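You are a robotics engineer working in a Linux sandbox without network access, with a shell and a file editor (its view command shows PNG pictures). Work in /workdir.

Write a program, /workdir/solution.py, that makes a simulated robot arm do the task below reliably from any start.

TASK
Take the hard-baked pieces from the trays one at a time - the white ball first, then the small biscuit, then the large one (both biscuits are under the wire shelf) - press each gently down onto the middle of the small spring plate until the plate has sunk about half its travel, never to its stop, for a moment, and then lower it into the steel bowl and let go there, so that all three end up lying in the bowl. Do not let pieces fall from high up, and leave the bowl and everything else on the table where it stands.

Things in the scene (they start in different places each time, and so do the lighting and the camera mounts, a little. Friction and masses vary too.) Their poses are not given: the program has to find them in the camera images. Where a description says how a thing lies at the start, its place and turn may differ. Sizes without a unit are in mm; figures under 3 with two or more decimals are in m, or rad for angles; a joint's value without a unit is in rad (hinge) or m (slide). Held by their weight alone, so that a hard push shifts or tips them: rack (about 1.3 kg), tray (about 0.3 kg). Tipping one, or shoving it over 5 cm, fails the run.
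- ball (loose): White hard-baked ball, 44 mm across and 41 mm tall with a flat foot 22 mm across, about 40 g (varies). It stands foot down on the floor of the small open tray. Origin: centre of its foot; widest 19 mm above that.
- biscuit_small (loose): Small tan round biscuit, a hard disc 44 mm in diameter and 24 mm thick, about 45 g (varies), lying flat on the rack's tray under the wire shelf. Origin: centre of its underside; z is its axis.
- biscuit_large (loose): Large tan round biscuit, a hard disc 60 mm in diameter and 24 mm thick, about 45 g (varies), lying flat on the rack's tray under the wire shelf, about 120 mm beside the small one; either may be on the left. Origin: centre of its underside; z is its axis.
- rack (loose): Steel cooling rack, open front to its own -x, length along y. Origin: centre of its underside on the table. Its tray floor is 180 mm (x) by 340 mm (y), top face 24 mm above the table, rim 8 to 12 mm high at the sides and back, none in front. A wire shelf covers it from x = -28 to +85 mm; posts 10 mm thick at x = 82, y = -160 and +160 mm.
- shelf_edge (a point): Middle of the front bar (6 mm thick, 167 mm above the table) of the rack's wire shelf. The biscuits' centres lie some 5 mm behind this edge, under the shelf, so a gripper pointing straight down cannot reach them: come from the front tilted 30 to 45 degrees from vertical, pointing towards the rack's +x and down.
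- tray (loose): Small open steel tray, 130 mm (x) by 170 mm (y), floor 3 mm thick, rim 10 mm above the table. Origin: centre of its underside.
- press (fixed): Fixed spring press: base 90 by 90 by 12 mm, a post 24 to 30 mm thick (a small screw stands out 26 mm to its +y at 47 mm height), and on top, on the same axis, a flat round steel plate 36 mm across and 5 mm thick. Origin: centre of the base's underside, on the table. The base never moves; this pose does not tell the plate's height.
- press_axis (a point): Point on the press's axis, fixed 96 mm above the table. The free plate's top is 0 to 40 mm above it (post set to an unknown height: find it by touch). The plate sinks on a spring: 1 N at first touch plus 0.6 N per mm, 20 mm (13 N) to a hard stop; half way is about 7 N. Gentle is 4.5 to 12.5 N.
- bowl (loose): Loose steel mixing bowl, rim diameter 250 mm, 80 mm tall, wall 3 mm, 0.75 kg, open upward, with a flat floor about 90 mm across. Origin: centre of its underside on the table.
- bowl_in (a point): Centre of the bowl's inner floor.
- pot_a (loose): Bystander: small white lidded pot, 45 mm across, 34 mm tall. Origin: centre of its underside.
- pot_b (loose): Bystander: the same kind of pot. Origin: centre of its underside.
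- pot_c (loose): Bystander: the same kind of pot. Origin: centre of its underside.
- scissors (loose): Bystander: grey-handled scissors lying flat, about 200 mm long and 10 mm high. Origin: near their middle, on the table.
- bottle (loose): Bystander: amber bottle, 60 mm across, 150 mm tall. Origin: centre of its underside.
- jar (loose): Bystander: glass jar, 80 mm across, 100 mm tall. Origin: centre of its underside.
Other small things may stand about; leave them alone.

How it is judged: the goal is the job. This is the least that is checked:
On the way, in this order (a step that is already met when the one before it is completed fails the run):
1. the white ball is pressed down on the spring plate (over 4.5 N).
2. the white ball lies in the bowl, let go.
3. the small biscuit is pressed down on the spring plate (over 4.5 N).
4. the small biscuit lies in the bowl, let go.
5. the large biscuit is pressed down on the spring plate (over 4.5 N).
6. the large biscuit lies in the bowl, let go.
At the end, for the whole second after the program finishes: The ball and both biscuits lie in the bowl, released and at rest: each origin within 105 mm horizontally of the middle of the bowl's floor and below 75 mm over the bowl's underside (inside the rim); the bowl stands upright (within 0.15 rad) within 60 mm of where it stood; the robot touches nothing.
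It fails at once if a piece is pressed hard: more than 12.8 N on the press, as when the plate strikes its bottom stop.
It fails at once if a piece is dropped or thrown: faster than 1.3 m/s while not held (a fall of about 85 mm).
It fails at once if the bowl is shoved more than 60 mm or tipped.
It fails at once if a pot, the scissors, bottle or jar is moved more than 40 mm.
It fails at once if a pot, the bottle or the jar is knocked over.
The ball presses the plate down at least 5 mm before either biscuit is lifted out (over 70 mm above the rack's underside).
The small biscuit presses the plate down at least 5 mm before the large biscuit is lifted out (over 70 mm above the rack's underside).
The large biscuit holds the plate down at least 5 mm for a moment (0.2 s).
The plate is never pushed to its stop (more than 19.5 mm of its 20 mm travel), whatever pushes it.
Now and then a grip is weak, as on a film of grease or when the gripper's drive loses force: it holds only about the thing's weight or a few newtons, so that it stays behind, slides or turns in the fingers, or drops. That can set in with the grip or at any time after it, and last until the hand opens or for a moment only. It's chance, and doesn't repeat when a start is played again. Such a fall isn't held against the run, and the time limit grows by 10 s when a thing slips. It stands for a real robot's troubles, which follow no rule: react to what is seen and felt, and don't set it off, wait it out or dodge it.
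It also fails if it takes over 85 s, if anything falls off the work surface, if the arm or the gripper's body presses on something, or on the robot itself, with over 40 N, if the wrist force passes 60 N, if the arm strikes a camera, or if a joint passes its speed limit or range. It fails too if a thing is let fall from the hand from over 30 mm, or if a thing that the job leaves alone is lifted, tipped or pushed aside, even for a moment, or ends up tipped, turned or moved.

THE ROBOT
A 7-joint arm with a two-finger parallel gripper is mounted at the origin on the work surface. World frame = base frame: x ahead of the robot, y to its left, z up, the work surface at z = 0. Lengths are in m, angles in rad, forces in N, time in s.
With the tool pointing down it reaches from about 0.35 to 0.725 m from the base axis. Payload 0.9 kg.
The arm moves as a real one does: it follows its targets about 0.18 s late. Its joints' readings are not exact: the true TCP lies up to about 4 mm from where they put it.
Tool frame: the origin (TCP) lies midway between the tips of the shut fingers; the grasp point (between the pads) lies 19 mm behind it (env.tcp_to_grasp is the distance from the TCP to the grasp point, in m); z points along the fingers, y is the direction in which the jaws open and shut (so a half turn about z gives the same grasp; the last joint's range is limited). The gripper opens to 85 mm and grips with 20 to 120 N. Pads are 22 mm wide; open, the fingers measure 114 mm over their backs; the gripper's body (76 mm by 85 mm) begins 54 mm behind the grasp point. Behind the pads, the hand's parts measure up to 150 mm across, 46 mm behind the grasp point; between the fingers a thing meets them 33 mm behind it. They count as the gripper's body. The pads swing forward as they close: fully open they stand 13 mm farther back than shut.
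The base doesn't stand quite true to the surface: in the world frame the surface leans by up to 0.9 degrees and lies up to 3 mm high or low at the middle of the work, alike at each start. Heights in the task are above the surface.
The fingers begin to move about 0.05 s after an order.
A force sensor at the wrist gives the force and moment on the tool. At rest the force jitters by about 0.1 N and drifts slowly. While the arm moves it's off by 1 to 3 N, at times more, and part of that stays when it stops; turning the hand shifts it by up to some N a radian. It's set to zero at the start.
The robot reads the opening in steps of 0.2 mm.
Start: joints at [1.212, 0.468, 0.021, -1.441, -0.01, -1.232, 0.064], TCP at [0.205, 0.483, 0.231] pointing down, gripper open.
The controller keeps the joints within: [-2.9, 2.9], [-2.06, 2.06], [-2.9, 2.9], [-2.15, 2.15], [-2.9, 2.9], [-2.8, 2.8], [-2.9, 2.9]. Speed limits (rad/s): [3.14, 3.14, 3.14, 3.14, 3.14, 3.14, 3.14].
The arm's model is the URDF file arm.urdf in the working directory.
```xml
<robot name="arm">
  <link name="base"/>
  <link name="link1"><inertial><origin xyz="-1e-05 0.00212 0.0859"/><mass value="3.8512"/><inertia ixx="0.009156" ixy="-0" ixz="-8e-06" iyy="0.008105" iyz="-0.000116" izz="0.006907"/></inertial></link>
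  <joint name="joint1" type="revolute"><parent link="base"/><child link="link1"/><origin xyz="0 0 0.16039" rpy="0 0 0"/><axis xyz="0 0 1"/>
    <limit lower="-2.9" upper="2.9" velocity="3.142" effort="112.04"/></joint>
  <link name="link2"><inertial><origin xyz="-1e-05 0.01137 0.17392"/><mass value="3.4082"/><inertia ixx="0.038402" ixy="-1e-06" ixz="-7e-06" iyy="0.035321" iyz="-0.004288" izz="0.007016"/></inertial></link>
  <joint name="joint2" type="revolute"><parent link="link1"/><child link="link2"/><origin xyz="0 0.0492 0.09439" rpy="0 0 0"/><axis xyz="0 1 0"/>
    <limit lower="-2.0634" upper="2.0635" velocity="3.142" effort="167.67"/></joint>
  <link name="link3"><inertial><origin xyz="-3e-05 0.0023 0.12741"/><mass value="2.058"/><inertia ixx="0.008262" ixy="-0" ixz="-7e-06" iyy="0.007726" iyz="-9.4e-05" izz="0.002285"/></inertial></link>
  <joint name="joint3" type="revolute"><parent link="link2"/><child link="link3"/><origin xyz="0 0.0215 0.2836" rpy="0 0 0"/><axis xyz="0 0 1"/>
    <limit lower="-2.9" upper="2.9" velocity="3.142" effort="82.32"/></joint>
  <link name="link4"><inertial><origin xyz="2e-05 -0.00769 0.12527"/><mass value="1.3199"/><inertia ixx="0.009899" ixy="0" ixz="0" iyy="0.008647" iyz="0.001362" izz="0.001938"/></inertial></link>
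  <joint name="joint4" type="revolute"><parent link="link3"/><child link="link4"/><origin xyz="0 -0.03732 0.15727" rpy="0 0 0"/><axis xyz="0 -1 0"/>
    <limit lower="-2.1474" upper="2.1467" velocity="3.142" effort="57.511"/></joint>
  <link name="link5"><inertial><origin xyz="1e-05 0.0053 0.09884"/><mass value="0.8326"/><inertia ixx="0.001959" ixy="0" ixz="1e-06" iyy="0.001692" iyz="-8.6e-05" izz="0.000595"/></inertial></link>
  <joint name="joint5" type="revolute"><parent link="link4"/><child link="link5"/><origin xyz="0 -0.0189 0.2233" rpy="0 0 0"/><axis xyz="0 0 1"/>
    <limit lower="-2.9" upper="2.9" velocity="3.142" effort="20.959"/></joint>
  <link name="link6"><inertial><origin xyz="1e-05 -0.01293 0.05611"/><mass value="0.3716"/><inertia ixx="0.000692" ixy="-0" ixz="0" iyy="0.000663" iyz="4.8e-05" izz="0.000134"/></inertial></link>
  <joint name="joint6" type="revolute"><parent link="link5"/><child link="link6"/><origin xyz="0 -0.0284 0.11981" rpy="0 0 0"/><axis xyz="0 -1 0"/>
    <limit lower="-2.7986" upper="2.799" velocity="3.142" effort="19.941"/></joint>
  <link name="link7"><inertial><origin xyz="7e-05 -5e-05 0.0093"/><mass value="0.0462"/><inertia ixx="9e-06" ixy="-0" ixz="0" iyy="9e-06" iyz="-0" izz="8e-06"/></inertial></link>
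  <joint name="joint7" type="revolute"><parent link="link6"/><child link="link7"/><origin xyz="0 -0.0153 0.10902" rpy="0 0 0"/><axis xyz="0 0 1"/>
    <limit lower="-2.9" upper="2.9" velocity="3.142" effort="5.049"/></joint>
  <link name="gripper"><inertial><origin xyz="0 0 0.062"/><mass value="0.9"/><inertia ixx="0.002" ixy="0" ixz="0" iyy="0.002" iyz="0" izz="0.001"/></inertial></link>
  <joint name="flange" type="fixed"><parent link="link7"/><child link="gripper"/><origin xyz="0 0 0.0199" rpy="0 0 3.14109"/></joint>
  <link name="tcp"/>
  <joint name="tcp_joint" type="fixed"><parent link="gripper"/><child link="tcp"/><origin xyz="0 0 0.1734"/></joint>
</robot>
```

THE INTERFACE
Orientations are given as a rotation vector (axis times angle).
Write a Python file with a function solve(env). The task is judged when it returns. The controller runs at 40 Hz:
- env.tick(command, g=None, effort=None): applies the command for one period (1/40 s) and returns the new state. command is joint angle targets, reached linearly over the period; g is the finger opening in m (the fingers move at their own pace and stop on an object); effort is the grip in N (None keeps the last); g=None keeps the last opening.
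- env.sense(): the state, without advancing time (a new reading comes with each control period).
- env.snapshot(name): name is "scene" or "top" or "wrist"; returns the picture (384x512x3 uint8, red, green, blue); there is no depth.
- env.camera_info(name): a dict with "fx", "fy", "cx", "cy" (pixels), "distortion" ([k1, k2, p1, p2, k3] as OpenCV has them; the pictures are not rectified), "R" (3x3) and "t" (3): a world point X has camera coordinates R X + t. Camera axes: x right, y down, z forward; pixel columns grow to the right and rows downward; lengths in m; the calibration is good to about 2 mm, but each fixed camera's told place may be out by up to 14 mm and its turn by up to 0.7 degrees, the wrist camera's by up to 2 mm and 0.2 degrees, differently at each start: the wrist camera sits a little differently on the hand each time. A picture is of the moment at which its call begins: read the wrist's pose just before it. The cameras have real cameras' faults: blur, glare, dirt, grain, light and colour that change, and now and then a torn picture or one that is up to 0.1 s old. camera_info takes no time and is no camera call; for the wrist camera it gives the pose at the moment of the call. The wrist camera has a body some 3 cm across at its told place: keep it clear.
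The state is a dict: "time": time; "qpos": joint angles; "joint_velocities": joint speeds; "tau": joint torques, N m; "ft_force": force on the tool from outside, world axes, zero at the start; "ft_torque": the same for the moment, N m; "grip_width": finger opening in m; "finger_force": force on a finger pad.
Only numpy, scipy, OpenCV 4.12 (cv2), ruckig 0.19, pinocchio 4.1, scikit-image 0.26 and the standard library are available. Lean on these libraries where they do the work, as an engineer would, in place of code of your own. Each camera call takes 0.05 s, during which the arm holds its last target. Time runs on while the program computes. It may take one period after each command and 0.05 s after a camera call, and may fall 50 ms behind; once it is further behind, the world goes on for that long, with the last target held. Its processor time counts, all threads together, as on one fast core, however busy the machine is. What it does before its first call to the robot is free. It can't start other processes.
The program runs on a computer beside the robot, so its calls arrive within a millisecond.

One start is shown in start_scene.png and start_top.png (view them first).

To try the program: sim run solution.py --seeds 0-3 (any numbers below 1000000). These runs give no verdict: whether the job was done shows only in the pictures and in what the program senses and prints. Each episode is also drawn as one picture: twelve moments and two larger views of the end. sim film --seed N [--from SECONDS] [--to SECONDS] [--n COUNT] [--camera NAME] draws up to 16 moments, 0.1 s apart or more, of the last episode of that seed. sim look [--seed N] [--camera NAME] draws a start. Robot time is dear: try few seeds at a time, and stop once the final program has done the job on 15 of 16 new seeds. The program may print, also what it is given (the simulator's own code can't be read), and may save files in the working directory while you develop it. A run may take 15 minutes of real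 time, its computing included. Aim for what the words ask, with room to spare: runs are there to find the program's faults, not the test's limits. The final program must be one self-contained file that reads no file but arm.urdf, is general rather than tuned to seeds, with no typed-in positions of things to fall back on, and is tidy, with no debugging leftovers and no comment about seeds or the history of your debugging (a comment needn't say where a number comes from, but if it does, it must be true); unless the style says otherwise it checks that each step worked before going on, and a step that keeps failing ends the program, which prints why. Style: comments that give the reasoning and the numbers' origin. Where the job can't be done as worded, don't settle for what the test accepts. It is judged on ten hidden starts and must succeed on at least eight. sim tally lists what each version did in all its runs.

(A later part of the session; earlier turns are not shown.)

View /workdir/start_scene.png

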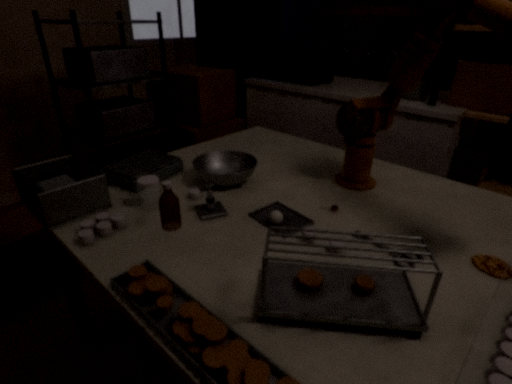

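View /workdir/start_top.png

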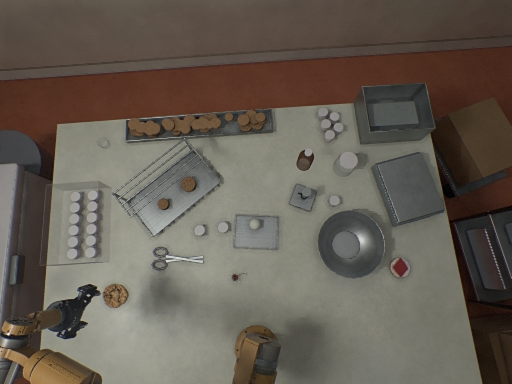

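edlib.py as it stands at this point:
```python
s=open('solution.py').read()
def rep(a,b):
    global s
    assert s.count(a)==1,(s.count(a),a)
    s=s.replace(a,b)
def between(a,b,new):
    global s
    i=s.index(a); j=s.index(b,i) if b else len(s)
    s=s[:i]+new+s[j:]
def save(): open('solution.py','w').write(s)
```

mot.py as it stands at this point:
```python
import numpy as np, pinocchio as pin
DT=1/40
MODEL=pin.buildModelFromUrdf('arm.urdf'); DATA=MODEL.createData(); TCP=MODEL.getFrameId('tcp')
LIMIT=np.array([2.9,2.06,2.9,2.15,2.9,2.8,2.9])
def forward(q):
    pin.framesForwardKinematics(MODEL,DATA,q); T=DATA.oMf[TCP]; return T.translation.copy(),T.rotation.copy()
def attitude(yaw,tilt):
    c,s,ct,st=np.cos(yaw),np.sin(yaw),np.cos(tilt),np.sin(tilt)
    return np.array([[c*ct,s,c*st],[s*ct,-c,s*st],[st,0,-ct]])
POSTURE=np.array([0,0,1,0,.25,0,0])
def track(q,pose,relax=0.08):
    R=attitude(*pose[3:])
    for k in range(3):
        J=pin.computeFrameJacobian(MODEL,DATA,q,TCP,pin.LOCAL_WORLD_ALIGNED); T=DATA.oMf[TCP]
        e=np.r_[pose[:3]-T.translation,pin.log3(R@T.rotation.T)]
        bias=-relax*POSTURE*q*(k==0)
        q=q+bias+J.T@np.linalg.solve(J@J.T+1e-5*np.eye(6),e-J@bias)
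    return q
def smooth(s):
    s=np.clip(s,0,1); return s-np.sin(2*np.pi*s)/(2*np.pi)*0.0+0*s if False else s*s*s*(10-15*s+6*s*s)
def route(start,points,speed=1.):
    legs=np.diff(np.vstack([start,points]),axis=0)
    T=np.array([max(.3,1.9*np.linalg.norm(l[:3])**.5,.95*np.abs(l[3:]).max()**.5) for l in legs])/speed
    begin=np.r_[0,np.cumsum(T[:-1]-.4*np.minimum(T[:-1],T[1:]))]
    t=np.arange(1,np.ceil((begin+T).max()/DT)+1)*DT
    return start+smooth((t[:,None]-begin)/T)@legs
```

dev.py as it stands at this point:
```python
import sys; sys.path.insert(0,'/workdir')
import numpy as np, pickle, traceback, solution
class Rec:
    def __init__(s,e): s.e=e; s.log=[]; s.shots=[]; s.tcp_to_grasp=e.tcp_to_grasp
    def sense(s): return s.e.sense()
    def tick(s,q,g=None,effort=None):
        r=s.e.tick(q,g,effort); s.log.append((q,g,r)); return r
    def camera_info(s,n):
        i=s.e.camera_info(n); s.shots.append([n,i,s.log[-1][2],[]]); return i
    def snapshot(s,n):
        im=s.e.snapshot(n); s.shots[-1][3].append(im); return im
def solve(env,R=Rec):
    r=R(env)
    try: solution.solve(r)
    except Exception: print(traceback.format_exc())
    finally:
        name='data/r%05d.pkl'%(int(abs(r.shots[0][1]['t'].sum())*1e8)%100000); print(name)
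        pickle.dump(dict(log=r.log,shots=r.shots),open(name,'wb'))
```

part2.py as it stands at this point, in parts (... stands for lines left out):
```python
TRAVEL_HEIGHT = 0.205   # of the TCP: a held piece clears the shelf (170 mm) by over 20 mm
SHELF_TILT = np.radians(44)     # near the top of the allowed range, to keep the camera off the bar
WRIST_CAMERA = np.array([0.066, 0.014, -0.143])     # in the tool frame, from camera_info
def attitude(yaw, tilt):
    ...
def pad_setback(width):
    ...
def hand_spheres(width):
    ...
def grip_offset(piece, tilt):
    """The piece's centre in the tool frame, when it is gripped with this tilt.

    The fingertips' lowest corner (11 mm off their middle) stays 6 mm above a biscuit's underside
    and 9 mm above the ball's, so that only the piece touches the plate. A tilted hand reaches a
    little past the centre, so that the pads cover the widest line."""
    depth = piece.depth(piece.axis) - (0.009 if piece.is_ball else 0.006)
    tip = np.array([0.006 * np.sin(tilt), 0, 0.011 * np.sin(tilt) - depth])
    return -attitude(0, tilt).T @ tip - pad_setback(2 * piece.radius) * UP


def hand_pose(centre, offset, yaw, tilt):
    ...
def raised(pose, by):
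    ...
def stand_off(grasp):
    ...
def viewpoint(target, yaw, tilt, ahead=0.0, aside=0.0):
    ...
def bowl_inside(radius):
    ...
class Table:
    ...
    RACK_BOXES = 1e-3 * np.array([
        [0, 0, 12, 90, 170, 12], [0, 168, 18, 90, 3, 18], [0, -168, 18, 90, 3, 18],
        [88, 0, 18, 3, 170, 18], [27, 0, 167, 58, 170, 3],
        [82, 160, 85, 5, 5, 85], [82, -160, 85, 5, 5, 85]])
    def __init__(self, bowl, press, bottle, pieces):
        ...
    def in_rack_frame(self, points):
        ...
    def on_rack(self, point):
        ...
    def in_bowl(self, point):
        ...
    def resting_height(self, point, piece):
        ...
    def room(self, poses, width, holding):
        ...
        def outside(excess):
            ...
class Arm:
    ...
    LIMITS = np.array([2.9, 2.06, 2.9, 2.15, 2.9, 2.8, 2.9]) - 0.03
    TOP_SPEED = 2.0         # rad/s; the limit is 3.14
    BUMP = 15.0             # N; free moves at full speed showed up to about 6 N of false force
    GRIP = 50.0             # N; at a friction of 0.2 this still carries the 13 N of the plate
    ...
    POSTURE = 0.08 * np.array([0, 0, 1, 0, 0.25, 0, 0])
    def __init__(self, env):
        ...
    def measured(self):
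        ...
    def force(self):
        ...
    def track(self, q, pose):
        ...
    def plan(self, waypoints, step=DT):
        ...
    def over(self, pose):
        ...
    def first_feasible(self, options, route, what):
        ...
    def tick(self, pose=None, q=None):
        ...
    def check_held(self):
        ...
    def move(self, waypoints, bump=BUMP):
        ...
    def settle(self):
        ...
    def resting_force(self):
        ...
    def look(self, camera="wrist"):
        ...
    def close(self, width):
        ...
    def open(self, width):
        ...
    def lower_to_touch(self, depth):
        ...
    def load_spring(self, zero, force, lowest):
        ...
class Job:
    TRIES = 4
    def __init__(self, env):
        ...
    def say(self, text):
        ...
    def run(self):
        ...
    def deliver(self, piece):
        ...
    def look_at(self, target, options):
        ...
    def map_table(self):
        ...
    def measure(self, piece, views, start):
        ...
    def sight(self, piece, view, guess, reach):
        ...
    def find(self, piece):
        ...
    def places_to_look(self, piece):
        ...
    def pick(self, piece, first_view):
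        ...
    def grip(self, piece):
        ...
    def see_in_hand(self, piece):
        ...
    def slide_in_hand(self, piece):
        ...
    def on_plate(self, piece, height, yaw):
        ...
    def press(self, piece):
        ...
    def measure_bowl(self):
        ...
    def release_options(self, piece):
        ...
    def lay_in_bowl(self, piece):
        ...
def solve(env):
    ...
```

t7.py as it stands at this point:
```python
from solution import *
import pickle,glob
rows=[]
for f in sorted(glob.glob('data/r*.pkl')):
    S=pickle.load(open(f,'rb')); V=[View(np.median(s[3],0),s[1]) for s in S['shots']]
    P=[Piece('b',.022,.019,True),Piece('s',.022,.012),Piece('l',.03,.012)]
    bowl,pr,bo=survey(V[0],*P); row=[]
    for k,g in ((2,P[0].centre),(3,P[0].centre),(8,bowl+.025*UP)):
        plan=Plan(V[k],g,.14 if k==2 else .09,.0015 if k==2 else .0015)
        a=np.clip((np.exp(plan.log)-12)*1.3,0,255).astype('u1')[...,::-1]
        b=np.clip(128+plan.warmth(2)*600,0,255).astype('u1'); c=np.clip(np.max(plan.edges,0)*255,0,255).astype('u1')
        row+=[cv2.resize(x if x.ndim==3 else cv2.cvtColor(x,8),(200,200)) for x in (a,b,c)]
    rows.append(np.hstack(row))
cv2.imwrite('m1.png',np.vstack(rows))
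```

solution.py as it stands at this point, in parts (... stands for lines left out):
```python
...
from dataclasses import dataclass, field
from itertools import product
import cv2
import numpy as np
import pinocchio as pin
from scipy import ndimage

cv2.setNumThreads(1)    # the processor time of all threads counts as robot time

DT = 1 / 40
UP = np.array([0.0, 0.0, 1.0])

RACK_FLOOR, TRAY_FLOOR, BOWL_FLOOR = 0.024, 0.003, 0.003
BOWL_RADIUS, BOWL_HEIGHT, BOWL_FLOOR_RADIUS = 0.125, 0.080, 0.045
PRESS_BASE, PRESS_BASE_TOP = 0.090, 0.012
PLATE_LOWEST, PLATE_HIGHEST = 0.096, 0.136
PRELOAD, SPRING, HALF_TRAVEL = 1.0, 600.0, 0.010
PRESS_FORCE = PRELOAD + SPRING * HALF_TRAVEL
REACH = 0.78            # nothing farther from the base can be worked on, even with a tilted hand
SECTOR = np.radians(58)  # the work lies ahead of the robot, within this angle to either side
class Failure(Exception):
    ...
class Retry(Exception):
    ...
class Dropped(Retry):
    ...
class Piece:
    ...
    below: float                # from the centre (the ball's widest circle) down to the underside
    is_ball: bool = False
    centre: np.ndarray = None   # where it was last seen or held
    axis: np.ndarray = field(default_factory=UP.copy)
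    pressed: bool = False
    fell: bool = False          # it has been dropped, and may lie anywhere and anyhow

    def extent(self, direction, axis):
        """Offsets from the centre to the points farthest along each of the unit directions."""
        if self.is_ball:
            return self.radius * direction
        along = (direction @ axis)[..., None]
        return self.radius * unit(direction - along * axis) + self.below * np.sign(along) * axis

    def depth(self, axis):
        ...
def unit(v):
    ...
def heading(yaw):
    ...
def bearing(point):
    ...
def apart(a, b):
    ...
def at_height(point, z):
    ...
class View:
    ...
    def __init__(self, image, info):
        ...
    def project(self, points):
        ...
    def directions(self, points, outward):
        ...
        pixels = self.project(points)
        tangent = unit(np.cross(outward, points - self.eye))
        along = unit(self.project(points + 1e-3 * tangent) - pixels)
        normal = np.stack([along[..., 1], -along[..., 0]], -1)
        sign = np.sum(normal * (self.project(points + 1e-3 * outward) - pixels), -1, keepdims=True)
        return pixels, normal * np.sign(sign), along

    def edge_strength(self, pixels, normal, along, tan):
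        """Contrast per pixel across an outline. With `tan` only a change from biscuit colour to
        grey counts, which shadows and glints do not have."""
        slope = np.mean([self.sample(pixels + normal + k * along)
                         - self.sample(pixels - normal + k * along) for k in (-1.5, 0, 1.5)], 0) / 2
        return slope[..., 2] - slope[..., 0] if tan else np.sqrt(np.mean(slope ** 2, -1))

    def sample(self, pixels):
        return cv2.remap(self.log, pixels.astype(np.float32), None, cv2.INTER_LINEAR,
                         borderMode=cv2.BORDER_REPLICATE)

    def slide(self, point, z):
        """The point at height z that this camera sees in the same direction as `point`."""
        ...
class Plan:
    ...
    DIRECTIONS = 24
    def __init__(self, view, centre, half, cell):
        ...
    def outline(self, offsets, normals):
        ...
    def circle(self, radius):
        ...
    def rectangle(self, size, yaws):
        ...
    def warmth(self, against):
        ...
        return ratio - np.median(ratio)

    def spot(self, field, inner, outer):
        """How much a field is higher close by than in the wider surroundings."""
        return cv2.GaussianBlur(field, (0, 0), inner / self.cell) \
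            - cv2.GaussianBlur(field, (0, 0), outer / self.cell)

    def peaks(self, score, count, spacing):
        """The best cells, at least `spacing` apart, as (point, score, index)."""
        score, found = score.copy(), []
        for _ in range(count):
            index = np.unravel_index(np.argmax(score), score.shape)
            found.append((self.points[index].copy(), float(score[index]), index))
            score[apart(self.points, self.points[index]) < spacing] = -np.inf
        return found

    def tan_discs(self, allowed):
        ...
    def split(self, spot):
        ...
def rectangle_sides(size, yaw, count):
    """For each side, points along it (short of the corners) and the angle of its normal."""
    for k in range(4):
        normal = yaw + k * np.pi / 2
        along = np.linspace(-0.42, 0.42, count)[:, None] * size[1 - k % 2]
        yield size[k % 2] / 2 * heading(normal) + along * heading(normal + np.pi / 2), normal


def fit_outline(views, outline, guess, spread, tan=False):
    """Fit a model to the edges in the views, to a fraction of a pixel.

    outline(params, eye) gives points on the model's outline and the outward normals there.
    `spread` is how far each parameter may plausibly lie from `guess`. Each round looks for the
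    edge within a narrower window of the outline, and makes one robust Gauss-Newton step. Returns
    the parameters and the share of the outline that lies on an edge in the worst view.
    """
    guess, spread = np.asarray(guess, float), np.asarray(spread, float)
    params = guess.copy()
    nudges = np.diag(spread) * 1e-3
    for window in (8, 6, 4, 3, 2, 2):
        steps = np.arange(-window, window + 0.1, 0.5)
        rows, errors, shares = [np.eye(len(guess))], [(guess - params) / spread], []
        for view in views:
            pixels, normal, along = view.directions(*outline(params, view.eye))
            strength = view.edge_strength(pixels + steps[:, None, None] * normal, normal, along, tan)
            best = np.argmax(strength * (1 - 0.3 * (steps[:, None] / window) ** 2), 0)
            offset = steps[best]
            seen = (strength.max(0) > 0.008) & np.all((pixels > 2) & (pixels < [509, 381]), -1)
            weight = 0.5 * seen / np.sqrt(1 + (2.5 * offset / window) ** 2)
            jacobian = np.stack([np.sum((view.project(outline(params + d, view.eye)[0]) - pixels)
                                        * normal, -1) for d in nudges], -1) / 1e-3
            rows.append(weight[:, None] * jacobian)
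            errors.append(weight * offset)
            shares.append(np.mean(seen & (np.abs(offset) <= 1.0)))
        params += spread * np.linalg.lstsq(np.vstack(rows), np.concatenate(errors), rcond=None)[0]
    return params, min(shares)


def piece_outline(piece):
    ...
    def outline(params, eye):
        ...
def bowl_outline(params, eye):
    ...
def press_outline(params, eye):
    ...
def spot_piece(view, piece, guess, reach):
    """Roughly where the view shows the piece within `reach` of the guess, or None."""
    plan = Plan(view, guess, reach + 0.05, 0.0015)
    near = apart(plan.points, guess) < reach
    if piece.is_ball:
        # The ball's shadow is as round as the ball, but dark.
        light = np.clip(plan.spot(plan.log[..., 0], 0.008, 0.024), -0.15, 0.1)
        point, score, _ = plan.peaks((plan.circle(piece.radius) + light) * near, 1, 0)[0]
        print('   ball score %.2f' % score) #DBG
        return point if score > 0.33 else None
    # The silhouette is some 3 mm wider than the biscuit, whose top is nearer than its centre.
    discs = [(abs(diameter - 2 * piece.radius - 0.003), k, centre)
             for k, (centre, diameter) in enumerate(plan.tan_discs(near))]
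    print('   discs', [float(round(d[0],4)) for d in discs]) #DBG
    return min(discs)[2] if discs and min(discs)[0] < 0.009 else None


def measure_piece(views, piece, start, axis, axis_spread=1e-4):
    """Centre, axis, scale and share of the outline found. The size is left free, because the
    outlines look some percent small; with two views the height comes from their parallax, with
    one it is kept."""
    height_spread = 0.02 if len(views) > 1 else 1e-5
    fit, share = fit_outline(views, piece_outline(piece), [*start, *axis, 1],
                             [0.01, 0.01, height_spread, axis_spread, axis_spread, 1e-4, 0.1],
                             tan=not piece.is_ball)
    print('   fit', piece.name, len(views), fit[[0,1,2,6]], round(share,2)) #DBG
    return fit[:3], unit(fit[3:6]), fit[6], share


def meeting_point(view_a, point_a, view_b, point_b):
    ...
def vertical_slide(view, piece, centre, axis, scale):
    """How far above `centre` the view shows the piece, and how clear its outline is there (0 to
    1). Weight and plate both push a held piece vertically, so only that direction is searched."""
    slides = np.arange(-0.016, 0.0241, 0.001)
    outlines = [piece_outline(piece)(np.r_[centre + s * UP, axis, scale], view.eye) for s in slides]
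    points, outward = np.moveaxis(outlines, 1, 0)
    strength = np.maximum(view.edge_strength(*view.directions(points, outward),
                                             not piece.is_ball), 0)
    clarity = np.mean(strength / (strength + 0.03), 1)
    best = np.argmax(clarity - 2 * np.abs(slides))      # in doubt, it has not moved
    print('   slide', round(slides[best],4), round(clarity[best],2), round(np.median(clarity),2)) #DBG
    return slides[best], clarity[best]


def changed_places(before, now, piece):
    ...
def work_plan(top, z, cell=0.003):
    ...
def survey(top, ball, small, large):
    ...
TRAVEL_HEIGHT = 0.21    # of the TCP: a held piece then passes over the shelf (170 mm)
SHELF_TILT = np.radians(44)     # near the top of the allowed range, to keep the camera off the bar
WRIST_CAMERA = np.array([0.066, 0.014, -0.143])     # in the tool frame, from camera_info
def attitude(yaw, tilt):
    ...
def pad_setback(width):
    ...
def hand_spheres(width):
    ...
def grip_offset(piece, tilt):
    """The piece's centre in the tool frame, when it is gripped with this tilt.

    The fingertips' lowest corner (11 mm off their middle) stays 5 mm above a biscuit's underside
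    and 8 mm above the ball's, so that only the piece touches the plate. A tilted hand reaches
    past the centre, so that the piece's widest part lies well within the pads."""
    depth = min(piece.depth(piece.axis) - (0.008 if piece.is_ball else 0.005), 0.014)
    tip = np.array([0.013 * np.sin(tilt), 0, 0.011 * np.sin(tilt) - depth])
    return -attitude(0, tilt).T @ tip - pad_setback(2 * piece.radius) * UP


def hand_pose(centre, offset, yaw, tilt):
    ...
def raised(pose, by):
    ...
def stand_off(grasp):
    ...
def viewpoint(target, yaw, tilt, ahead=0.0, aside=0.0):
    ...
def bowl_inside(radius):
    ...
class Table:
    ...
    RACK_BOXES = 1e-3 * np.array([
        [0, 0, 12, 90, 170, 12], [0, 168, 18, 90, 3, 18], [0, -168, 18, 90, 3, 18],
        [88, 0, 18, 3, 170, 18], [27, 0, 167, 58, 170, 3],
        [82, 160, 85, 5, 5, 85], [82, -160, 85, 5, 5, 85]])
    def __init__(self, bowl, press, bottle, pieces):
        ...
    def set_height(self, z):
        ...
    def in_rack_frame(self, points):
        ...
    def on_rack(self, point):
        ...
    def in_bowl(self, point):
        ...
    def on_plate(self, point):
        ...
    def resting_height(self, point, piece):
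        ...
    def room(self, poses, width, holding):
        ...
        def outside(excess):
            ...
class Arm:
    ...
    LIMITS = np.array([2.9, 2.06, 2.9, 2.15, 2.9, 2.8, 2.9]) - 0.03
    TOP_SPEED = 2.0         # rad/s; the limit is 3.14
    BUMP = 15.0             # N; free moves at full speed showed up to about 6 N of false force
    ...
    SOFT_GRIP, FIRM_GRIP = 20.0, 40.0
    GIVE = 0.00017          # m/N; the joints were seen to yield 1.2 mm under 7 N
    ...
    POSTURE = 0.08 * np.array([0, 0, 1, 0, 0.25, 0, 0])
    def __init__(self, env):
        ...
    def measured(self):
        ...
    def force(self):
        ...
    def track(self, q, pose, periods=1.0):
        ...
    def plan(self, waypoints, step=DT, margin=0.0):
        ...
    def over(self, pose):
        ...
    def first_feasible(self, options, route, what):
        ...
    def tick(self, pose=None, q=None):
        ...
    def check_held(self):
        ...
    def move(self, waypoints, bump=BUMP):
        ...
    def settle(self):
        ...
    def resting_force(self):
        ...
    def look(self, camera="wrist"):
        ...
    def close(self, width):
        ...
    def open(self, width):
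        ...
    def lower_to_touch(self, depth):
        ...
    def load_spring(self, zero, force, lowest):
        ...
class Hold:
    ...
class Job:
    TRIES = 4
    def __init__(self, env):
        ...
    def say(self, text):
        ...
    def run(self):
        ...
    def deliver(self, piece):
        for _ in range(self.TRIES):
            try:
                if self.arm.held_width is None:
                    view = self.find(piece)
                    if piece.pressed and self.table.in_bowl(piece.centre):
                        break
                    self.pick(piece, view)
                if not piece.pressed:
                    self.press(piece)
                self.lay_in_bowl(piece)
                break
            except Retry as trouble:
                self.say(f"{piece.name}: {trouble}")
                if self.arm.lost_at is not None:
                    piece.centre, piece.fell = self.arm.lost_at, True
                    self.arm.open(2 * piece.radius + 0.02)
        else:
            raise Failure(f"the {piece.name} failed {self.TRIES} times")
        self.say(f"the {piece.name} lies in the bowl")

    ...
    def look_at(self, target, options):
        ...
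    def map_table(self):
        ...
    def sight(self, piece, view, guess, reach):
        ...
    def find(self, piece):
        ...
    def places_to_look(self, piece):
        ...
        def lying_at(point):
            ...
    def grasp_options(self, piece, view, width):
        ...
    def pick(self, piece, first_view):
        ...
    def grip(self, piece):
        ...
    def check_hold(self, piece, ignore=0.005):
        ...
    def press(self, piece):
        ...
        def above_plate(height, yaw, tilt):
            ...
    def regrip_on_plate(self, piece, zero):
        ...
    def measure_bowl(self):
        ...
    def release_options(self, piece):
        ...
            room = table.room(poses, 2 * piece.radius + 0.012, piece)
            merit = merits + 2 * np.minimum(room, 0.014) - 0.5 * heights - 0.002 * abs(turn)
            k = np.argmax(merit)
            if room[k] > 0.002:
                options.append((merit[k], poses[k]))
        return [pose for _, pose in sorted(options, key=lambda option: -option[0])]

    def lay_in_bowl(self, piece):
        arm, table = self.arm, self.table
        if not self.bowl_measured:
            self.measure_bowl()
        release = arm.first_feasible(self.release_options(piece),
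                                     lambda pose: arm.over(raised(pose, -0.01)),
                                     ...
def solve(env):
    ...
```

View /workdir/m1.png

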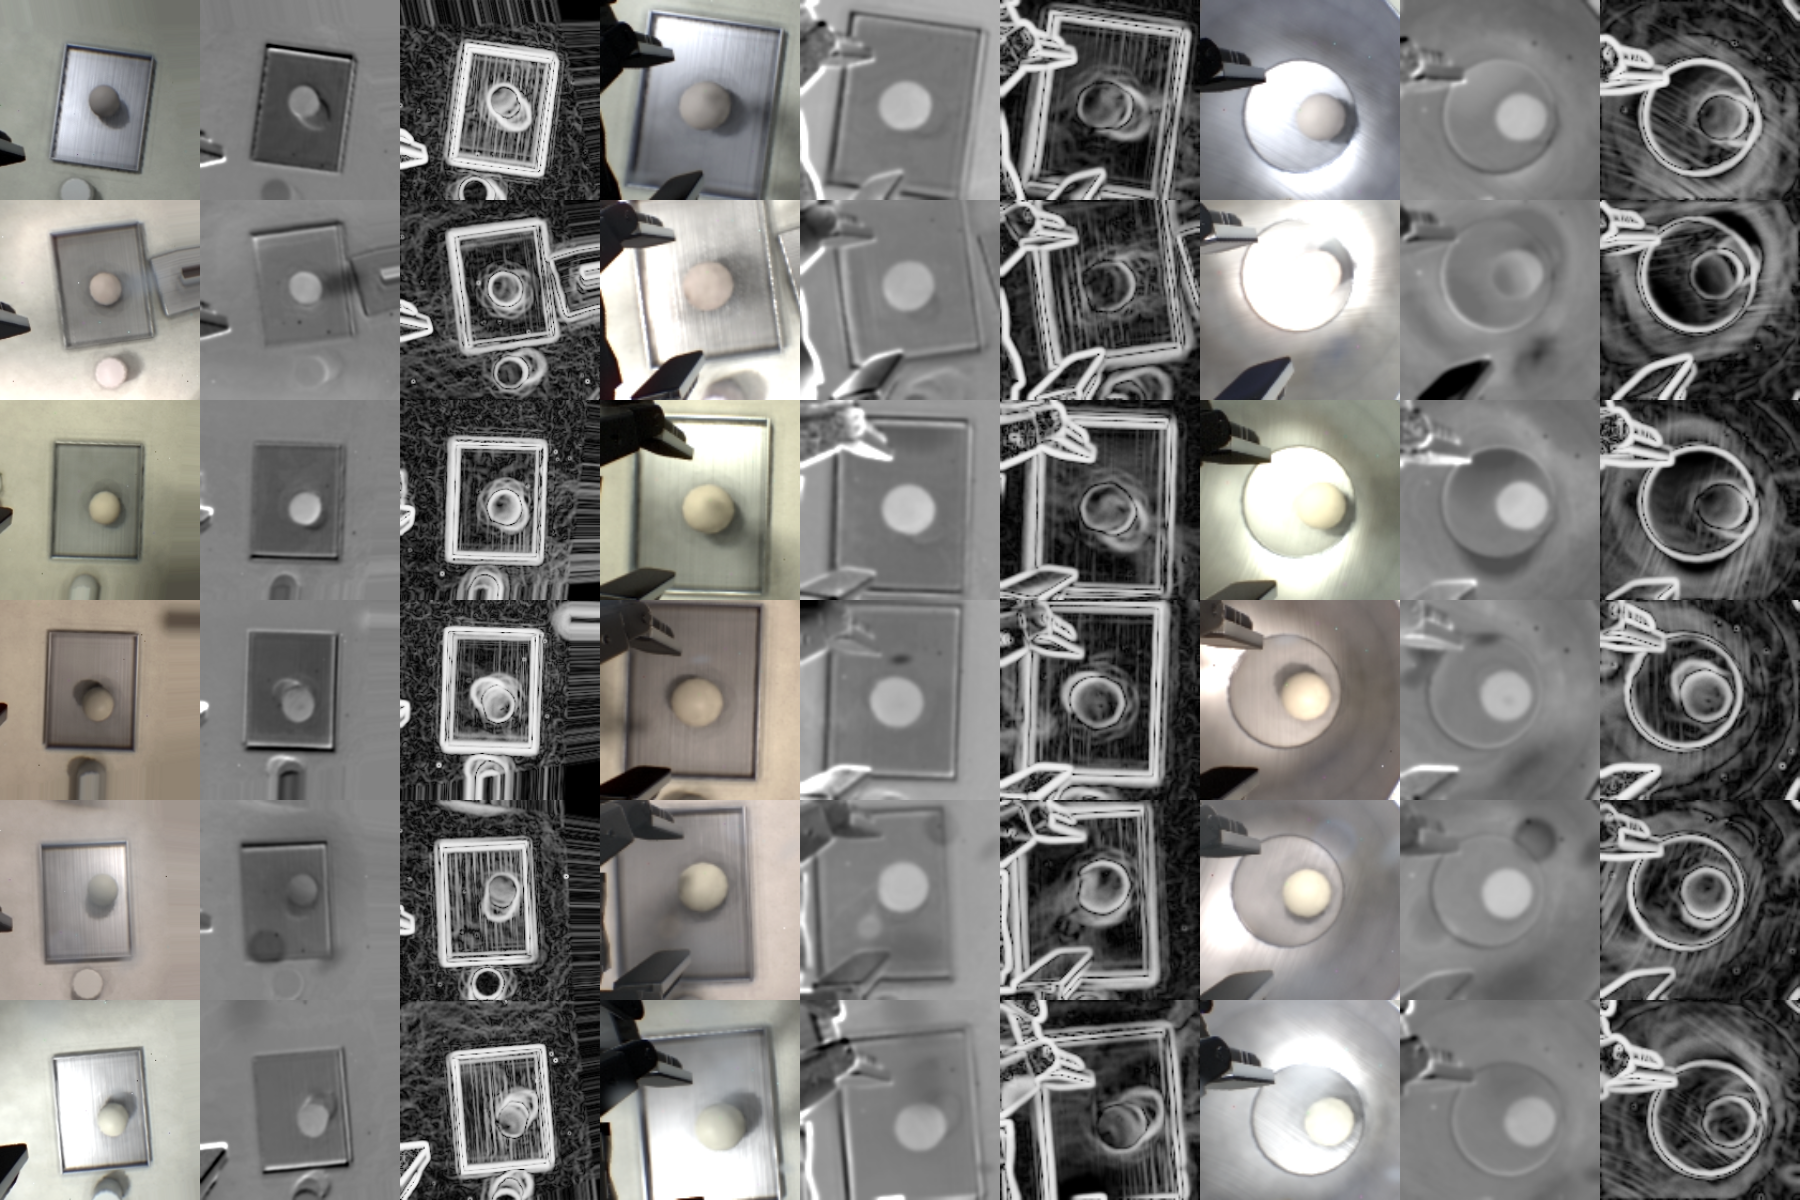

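```bash
cd /workdir; python - <<'E'
from edlib import *
between("    def edge_strength","    def sample",'''    def edge_strength(self, pixels, normal, along, mix):
        """Contrast per pixel across an outline. `mix` weighs two kinds of edge: any contrast at
        all, and a change from warm inside to cool outside, which shadows and glints do not have."""
        slope = np.mean([self.sample(pixels + normal + k * along)
                         - self.sample(pixels - normal + k * along) for k in (-1.5, 0, 1.5)], 0) / 2
        return mix[0] * np.sqrt(np.mean(slope ** 2, -1)) \\
            + mix[1] * np.maximum(slope[..., 2] - slope[..., 0], 0)

''')
rep("guess, spread, tan=False):","guess, spread, mix=(1, 0)):")
rep("normal, along, tan)","normal, along, mix)")
rep("tan=not piece.is_ball)","piece.edge_mix)")
rep('''    strength = np.maximum(view.edge_strength(*view.directions(points, outward),
                                             not piece.is_ball), 0)
''','''    strength = view.edge_strength(*view.directions(points, outward), piece.edge_mix)
''')
rep('''    def extent(self''','''    @property
    def edge_mix(self):
        """See View.edge_strength. Colour alone outlines a biscuit; the ball is only cream."""
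        return (BM[0], BM[1]) if self.is_ball else (0, 1)

    def extent(self''')
rep("DT = 1 / 40\n","DT = 1 / 40\nBM=[.4,1.5] #DBG\n")
between("        # The ball's shadow is as round","    # The silhouette is some",'''        # Its shadow and the pots are just as round, but only the ball is warmer than what it lies
        # on (in sample pictures by about 0.13 on steel, and less on the table).
        warm = np.clip(plan.disc_contrast(plan.warmth(2), piece.radius), -0.1, 0.1)
        point, score, _ = plan.peaks((plan.circle(piece.radius) + 5 * warm) * near, 1, 0)[0]
        print('   ball score', [round(p[1],2) for p in plan.peaks((plan.circle(piece.radius) + 5 * warm) * near, 3, 0.02)]) #DBG
        return point if score > 0.45 else None
''')
rep('''    def peaks(self''','''    def disc_contrast(self, field, radius):
        """A field's mean within the radius, less its mean in a narrow ring outside."""
        steps = np.arange(-round(1.4 * radius / self.cell), round(1.4 * radius / self.cell) + 1)
        distance = np.hypot(*np.meshgrid(steps, steps)) * self.cell / radius
        disc, ring = distance < 0.95, (distance > 1.05) & (distance < 1.35)
        return cv2.filter2D(field, -1, disc / disc.sum() - ring / ring.sum())

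    def peaks(self''')
rep("(0.008 if piece.is_ball else 0.005)","(0.009 if piece.is_ball else 0.005)"); rep("and 8 mm above the ball's","and 9 mm above the ball's")
save()
E
cat > t8.py <<'E'
from solution import *
import solution,pickle,glob,io,contextlib
from mot import forward
np.set_printoptions(precision=3,suppress=True,linewidth=200)
for f in sorted(glob.glob('data/r*.pkl')):
    S=pickle.load(open(f,'rb')); V=[View(np.median(s[3],0),s[1]) for s in S['shots']]
    P=[Piece('b',.022,.019,True),Piece('s',.022,.012),Piece('l',.03,.012)]
    bowl,pr,bo=survey(V[0],*P); b=P[0]; print(f)
    a=spot_piece(V[2],b,b.centre,.07); c=spot_piece(V[3],b,b.centre,.07); spot_piece(V[8],b,bowl+.025*UP,.08)
    for mix in ((1,0),(.4,1.5),(.15,2),(0,2)):
        solution.BM[:]=mix
        with contextlib.redirect_stdout(io.StringIO()):
            r=measure_piece([V[2],V[3]],b,meeting_point(V[2],a,V[3],c),UP)
            p,R=forward(S['shots'][4][2]['qpos']); h=measure_piece([V[4]],b,p+R@grip_offset(b,0),UP); seen=R.T@(h[0]-p); sl=[]
            for k in (5,6,7):
                p,R=forward(S['shots'][k][2]['qpos']); sl+=vertical_slide(V[k],b,p+R@seen,UP,h[2])
        print('     ',mix,r[0]*1e3,round(r[2],3),round(r[3],2),'hand',round(h[2],3),round(h[3],2),np.array(sl))
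E
python t8.py
```

```text
data/r03002.pkl
   ball score [1.18, 0.7, 0.45]
   ball score [0.89, 0.46, 0.46]
   ball score [0.95, 0.35, 0.35]
      (1, 0) [ 432.131 -104.055   27.253] 0.967 0.88 hand 0.984 0.83 [ 0.     0.696 -0.001  0.656 -0.001  0.757]
      (0.4, 1.5) [ 431.712 -103.774   25.936] 0.967 1.0 hand 0.99 0.81 [-0.001  0.575 -0.002  0.593 -0.001  0.673]
      (0.15, 2) [ 431.574 -103.589   25.384] 0.968 0.98 hand 0.995 0.81 [-0.003  0.462 -0.003  0.5   -0.002  0.545]
      (0, 2) [ 431.469 -103.474   24.943] 0.97 0.96 hand 1.0 0.85 [-0.003  0.336  0.     0.348 -0.001  0.374]
data/r08312.pkl
   ball score [1.21, 0.39, 0.31]
   ball score [0.78, 0.46, 0.37]
   ball score [0.6, 0.44, 0.44]
      (1, 0) [ 463.797 -109.959   26.642] 0.974 0.75 hand 0.955 0.96 [0.    0.696 0.    0.731 0.001 0.739]
      (0.4, 1.5) [ 464.458 -110.075   27.234] 0.972 1.0 hand 0.956 0.98 [0.    0.672 0.    0.7   0.001 0.706]
      (0.15, 2) [ 464.728 -110.063   27.704] 0.975 0.94 hand 0.958 0.92 [0.    0.624 0.    0.652 0.002 0.635]
      (0, 2) [ 465.32  -110.29    29.135] 0.966 0.79 hand 0.959 0.92 [0.    0.553 0.    0.576 0.003 0.473]
data/r13663.pkl
   ball score [1.27, 0.39, 0.33]
   ball score [0.92, 0.69, 0.49]
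   ball score [0.87, 0.5, 0.37]
      (1, 0) [418.055  59.649  22.827] 0.98 0.75 hand 1.017 0.9 [0.    0.732 0.    0.732 0.    0.787]
      (0.4, 1.5) [418.991  59.567  24.689] 0.991 0.75 hand 1.03 0.75 [-0.001  0.618 -0.001  0.641 -0.001  0.667]
      (0.15, 2) [419.361  59.546  26.067] 0.986 0.85 hand 1.037 0.79 [-0.002  0.507 -0.002  0.547 -0.002  0.559]
      (0, 2) [419.386  59.564  26.355] 0.988 0.88 hand 1.053 0.88 [0.    0.353 0.001 0.385 0.005 0.409]
data/r81947.pkl
   ball score [1.09, 0.67, 0.47]
   ball score [1.05, 0.41, 0.35]
   ball score [0.99, 0.43, 0.33]
      (1, 0) [462.914  38.338  25.484] 0.968 0.83 hand 0.989 1.0 [-0.001  0.65  -0.001  0.757 -0.001  0.794]
      (0.4, 1.5) [463.158  38.465  26.768] 0.98 0.94 hand 1.008 0.98 [-0.002  0.668 -0.002  0.704 -0.001  0.714]
      (0.15, 2) [463.631  38.455  27.721] 0.988 0.85 hand 1.018 0.9 [-0.002  0.574 -0.003  0.625 -0.002  0.63 ]
      (0, 2) [463.84   38.046  28.949] 0.996 0.75 hand 1.024 0.92 [-0.003  0.475 -0.003  0.491 -0.002  0.501]
data/r86575.pkl
   ball score [0.71, 0.46, 0.45]
   ball score [1.16, 0.51, 0.32]
   ball score [1.11, 0.34, 0.32]
      (1, 0) [450.372 -24.593  26.18 ] 0.961 0.96 hand 0.995 0.62 [-0.002  0.548 -0.002  0.565 -0.001  0.538]
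      (0.4, 1.5) [450.258 -24.243  25.251] 0.969 0.88 hand 0.963 0.9 [0.    0.664 0.    0.679 0.    0.664]
      (0.15, 2) [450.315 -24.05   25.057] 0.97 0.85 hand 0.967 0.88 [ 0.     0.555 -0.002  0.57   0.     0.616]
      (0, 2) [450.517 -24.087  24.783] 0.976 0.48 hand 0.97 0.77 [-0.002  0.407 -0.002  0.451  0.     0.525]
data/r91561.pkl
   ball score [0.85, 0.56, 0.33]
   ball score [0.71, 0.45, 0.44]
   ball score [0.94, 0.38, 0.35]
      (1, 0) [429.115 -44.411  23.808] 0.984 0.79 hand 0.978 0.81 [0.    0.792 0.    0.802 0.    0.703]
      (0.4, 1.5) [428.8   -44.238  21.758] 0.979 0.62 hand 0.976 0.83 [0.    0.729 0.    0.716 0.    0.631]
      (0.15, 2) [428.78  -44.322  21.53 ] 0.978 0.58 hand 0.976 0.77 [0.    0.639 0.    0.622 0.    0.549]
      (0, 2) [428.721 -44.326  21.225] 0.976 0.56 hand 0.974 0.75 [0.    0.451 0.    0.445 0.    0.383]
```

```bash
cd /workdir; python - <<'E'
from edlib import *
rep("BM=[.4,1.5] #DBG\n",""); rep("(BM[0], BM[1])","(0.7, 1)"); rep("score > 0.45 else None","score > 0.5 else None")
save()
E
cat > inj.py <<'E'
import sys; sys.path.insert(0,'/workdir')
import dev, solution, numpy as np
# faults: {(phase, piece name): (kind, delay)}; kinds: drop, or a finger force to hold until the hand opens
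def make(faults):
    class R(dev.Rec):
        f=None
        def tick(s,q,g=None,effort=None):
            if s.f and s.log:
                st=s.log[-1][2]; kind,t0=s.f; t=st['time']-t0
                if g>0 and t>0: s.f=None
                elif t>0 and kind=='drop':
                    g=.075 if t<.3 else g
                    if t>.3: s.f=None
                elif t>0:
                    if s.g is None: s.g=st['grip_width']+.0005
                    s.g+=np.clip((st['finger_force']-kind)*1e-5,-2e-4,1.5e-4); g=s.g
            return dev.Rec.tick(s,q,g,effort)
    for phase in ('pick','press','lay_in_bowl'):
        def wrap(orig,phase):
            def f(job,piece,*a):
                k=faults.pop((phase,piece.name),None)
                if k: e=job.arm.env; e.f=(k[0],job.arm.state['time']+k[1]); e.g=None; print('INJECT',phase,piece.name,k)
                return orig(job,piece,*a)
            return f
        setattr(solution.Job,phase,wrap(getattr(solution.Job,phase),phase))
    return lambda env: dev.solve(env,R)
E
mk(){ echo "import sys; sys.path.insert(0,'/workdir')
import inj
solve=inj.make($2)" > $1; }
mk iA.py "{('press','ball'):(1.5,1.2),('press','small biscuit'):(1.5,1.3),('lay_in_bowl','large biscuit'):('drop',1.2)}"
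mk iB.py "{('press','ball'):('drop',.3),('press','small biscuit'):('drop',.5)}"
sim run iA.py --seeds 104; sim run iB.py --seeds 105
```

```text
seed 104: ran (70.48 s, 0.25 s of it while the program computed)
  peaks (forces smoothed over 0.04 s; joint_speed as a share of its limit): {'wrist_N': 10.51, 'joint_speed': 0.53}
  printed:
       press [0.56 0.   0.  ] [ 0.5654 -0.0059 -0.0055  0.5034] 0.6732349991798401 0.9583333333333334
       ball score [1.09, 0.68, 0.27]
       fit ball 1 [ 0.4251 -0.0831  0.022   0.9718] 0.96
       grasp [ 0.4251 -0.0831  0.0102 -0.1931  0.    ] [0.0837] rack yaw 0.5446476318712764
       ball score [1.0, 0.28, 0.17]
       fit ball 2 [ 0.426  -0.0811  0.0277  0.966 ] 0.94
       closed 0.042267 19.64293012395501 [-2.3383  0.1969 10.7281]
       fit ball 1 [ 0.4274 -0.0806  0.028   0.9766] 0.75
       hand [ 0.001  -0.0008  0.    ]
      8.0 s  picked up the ball
    INJECT press ball (1.5, 1.2)
       press room 0.002000000000000045 0.001999999999999955
       press yaw -0.010255279863177936 0.0
       slide 0.0 0.67 0.39
       slide 0.011 0.72 0.5
     12.1 s  the ball has slid +11 mm in the fingers
     12.1 s  the grip on the ball gave way (3.3 N); gripping it anew
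       slide 0.0 0.73 0.48
       closed 0.042267 22.157101405318826 [-0.8757 -0.2878  0.3863]
       fit ball 1 [ 0.5645 -0.0043  0.1382  0.9849] 0.94
       hand [-0.0008 -0.0013  0.    ]
       slide 0.0 0.78 0.47
     16.5 s  pressed the ball with 7.0 N; the plate stands at 119 mm
       bowl [ 0.4833 -0.3778  0.0057] [ 0.4839 -0.3683 -0.0053] 0.6944444444444444
       release [ 0.5107 -0.3718  0.0159 -0.127   0.    ] [0.0138] True -0.0019
       ball score [0.74, 0.28, 0.24]
       fit ball 1 [ 0.511  -0.3703  0.0307  0.9638] 0.98
     23.0 s  the ball lies in the bowl
       discs [0.0014]
       fit small biscuit 1 [0.5789 0.2018 0.0417 0.956 ] 1.0
       grasp [0.5884 0.2058 0.041  0.405  0.7679] [0.0168] rack yaw 0.5446476318712764
       discs [0.0014]
       fit small biscuit 2 [0.5801 0.2027 0.0406 0.9518] 0.94
       closed 0.042074 19.88610628992319 [-1.3407 -0.7426  2.9303]
       fit small biscuit 1 [0.5807 0.2039 0.0411 0.9439] 0.81
       hand [ 0.0005 -0.001   0.0005]
     30.2 s  picked up the small biscuit
    INJECT press small biscuit (1.5, 1.3)
       press room 0.012067872559715725 0.012067872559715639
       press yaw 0.5133434957351208 0.767944870877505
       slide -0.001 0.74 0.3
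       slide 0.007 0.66 0.29
     34.6 s  the small biscuit has slid +7 mm in the fingers
     34.6 s  the grip on the small biscuit gave way (4.9 N); gripping it anew
       slide 0.001 0.65 0.29
       closed 0.042267 20.21446990314871 [-0.2887 -0.3184  0.3678]
       fit small biscuit 1 [ 0.5664 -0.0039  0.1309  0.9495] 0.96
       hand [ 0.0014 -0.0011  0.0014]
       slide 0.0 0.8 0.32
     38.8 s  pressed the small biscuit with 7.2 N; the plate stands at 120 mm
       release [ 0.4767 -0.3512  0.0235 -0.6506  0.384 ] [0.0154] True -0.0042
       discs [0.0034]
       fit small biscuit 1 [ 0.4677 -0.3439  0.0237  0.9554] 1.0
       ball score [0.81, 0.69, 0.57]
       fit ball 1 [ 0.512  -0.3676  0.0307  1.0403] 0.71
     44.9 s  the small biscuit lies in the bowl
       discs [0.0012]
       fit large biscuit 1 [0.5156 0.3056 0.0417 0.9635] 1.0
       grasp [0.5268 0.3104 0.039  0.405  0.7679] [0.0147] rack yaw 0.5446476318712764
       discs [0.0017]
       fit large biscuit 2 [0.5177 0.3076 0.039  0.9714] 0.83
       closed 0.058093 20.361597714945674 [-2.2008 -0.5965  4.707 ]
       fit large biscuit 1 [0.5178 0.3086 0.0395 0.9645] 0.85
       hand [ 0.0002 -0.001   0.0002]
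     52.0 s  large biscuit: it left the fingers
       discs [0.0002]
       fit large biscuit 1 [0.5121 0.3047 0.0417 0.9441] 1.0
       grasp [0.5238 0.3079 0.039  0.2654 0.7679] [0.0187] rack yaw 0.5446476318712764
       discs [0.0017]
       fit large biscuit 2 [0.5118 0.3049 0.0426 0.9496] 1.0
       closed 0.057707 20.396138958167285 [-1.7353 -1.3369  4.3203]
       fit large biscuit 1 [0.5121 0.3055 0.043  0.9344] 0.88
       hand [ 0.0001 -0.0005  0.0001]
     58.9 s  picked up the large biscuit
       press room 0.020053221386916894 0.020053221386916804
       press yaw 0.5133434957351208 0.767944870877505
       slide 0.0 0.54 0.25
       slide 0.0 0.54 0.26
     64.2 s  pressed the large biscuit with 7.2 N; the plate stands at 125 mm
    INJECT lay_in_bowl large biscuit ('drop', 1.2)
     66.0 s  large biscuit: it left the fingers
       discs [0.0022, 0.0182, 0.002, 0.018]
       fit large biscuit 1 [ 0.4728 -0.3906  0.0237  0.9707] 0.96
     69.0 s  the large biscuit lies in the bowl
     69.0 s  all three pieces were pressed and lie in the bowl
    data/r48578.pkl
seed 104 drawn, picture: /workdir/pics/film_14_104.png
1 run
seed 105: ran (80.69 s, 0.22 s of it while the program computed)
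  peaks (forces smoothed over 0.04 s; joint_speed as a share of its limit): {'wrist_N': 25.12, 'joint_speed': 0.54}
  printed:
       press [ 0.692 -0.144  0.   ] [ 0.6686 -0.164   0.0027  1.4144] 0.7610911726951599 0.9583333333333334
       ball score [1.32, 0.33, 0.29]
       fit ball 1 [ 0.4671 -0.1218  0.022   0.9845] 1.0
       grasp [ 0.4671 -0.1218  0.0102 -0.2552  0.    ] [0.05] rack yaw 0.6245056459155705
       ball score [1.04, 0.22, 0.19]
       fit ball 2 [ 0.4676 -0.1201  0.0278  0.9669] 0.98
       closed 0.042267 19.548719206832175 [ 0.7895 -0.6737 11.7057]
       fit ball 1 [ 0.4685 -0.1211  0.0282  0.961 ] 0.88
       hand [0.0008 0.0008 0.    ]
      8.4 s  picked up the ball
    INJECT press ball ('drop', 0.3)
       press room 0.002000000000000038 0.001999999999999962
       press yaw -0.24085497525535463 0.0
      9.4 s  ball: it left the fingers
       ball score [0.21, 0.1, -0.0]
       places [[ 0.5544 -0.2032  0.025 ]
     [ 0.4854 -0.1132  0.025 ]
     [ 0.6024 -0.1882  0.025 ]
     [ 0.2934  0.2318  0.025 ]
     [ 0.1584  0.2708  0.025 ]
     [ 0.2394  0.3878  0.025 ]
     [ 0.1884  0.3128  0.025 ]
     [ 0.4374 -0.1282  0.025 ]]
       ball score [0.71, 0.34, 0.21]
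       fit ball 1 [ 0.5796 -0.1915  0.0248  0.9531] 0.9
       grasp [ 0.5834 -0.2002  0.0204 -1.157   0.6912] [0.0112] rack yaw 0.6245056459155705
       ball score [0.53, 0.3, 0.2]
       fit ball 2 [ 0.579  -0.1915  0.0236  0.9766] 0.83
       closed 0.042267 20.775111014954746 [-0.4921 -1.4607  2.2156]
       fit ball 1 [ 0.5787 -0.1926  0.024   0.9858] 0.9
       hand [0.0005 0.0008 0.0004]
     20.0 s  picked up the ball
       press room 0.007008696574436127 0.004315033868018708
       press yaw -0.06632205005592168 0.6911503837897545
       slide -0.001 0.69 0.47
       slide 0.0 0.69 0.45
     25.2 s  pressed the ball with 6.6 N; the plate stands at 109 mm
       bowl [ 0.4144 -0.4002  0.0058] [ 0.416  -0.4009 -0.0012] 0.6111111111111112
       release [ 0.4502 -0.4094  0.0215 -0.2434  0.4817] [0.0167] True 0.001
       ball score [0.86, 0.36, 0.33]
       fit ball 1 [ 0.4366 -0.4078  0.0308  0.9698] 1.0
     31.7 s  the ball lies in the bowl
       discs [0.0008]
       fit small biscuit 1 [0.5855 0.2693 0.0418 0.9217] 1.0
       grasp [0.5946 0.2741 0.0411 0.4849 0.7679] [0.0168] rack yaw 0.6245056459155705
       discs [0.0023]
       fit small biscuit 2 [0.5871 0.2699 0.0424 0.9204] 0.85
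       closed 0.041881 19.92668695980683 [-1.9535 -1.8269  2.9701]
       fit small biscuit 1 [0.5884 0.2691 0.043  0.9318] 0.9
       hand [0.0003 0.0012 0.0003]
     38.9 s  picked up the small biscuit
    INJECT press small biscuit ('drop', 0.5)
       press room 0.012067872559715732 0.0014951946928744436
       press yaw -0.06632205005592168 0.767944870877505
     40.0 s  small biscuit: it left the fingers
       discs []
       places [[ 0.5454  0.0488  0.025 ]
     [ 0.4854 -0.3652  0.025 ]
     [ 0.4524 -0.3262  0.025 ]
     [ 0.5214 -0.4012  0.025 ]
     [ 0.4284 -0.5242  0.025 ]
     [ 0.3774 -0.5182  0.025 ]
     [ 0.4794 -0.5182  0.025 ]
     [ 0.4284 -0.4132  0.025 ]]
       discs [0.001]
       fit small biscuit 1 [0.5519 0.0515 0.0178 0.9238] 1.0
       grasp [0.5519 0.0515 0.009  0.512  0.    ] [0.0635] rack yaw 0.6245056459155705
       discs [0.0016]
       fit small biscuit 2 [0.5517 0.0501 0.014  0.9404] 1.0
       closed 0.042653 19.12799644691404 [0.3001 0.3431 8.4161]
       fit small biscuit 1 [0.5527 0.0501 0.0144 0.9348] 0.88
       hand [0.0005 0.0006 0.    ]
     50.8 s  picked up the small biscuit
       press room 0.01227456233660891 0.01227456233660884
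       press yaw -0.24085497525535463 0.0
       slide -0.002 0.74 0.24
       slide -0.002 0.75 0.24
     54.4 s  pressed the small biscuit with 6.7 N; the plate stands at 106 mm
       release [ 0.3898 -0.3944  0.0156 -0.2434  0.    ] [0.0136] True -0.0072
       discs [0.0012]
       fit small biscuit 1 [ 0.391  -0.3958  0.0238  0.9497] 1.0
       ball score [0.83, 0.51, 0.41]
       fit ball 1 [ 0.392  -0.3958  0.0308  0.9749] 1.0
     60.1 s  the small biscuit lies in the bowl
       discs [0.0007]
       fit large biscuit 1 [0.6593 0.1713 0.0418 0.9359] 1.0
       grasp [0.6701 0.177  0.0391 0.4849 0.7679] [0.0119] rack yaw 0.6245056459155705
       discs [0.0023]
       fit large biscuit 2 [0.6608 0.1719 0.042  0.9383] 0.92
       closed 0.0579 20.563846500590444 [-2.0417 -2.1856  4.1811]
       fit large biscuit 1 [0.6625 0.1708 0.0426 0.9509] 0.81
       hand [0.0005 0.0014 0.0005]
     67.1 s  picked up the large biscuit
       press room 0.020053221386916887 -0.0011740886923704355
       press yaw -0.5899208256542205 0.767944870877505
       slide 0.001 0.53 0.2
       slide 0.003 0.52 0.2
     70.9 s  pressed the large biscuit with 6.7 N; the plate stands at 106 mm
     73.7 s  large biscuit: the hand met something
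     75.6 s  large biscuit: the hand met something
     77.5 s  large biscuit: the hand met something
     79.3 s  large biscuit: the hand met something
    Stopped: the large biscuit failed 4 times
    data/r13531.pkl
seed 105 drawn, picture: /workdir/pics/film_15_105.png
1 run
```

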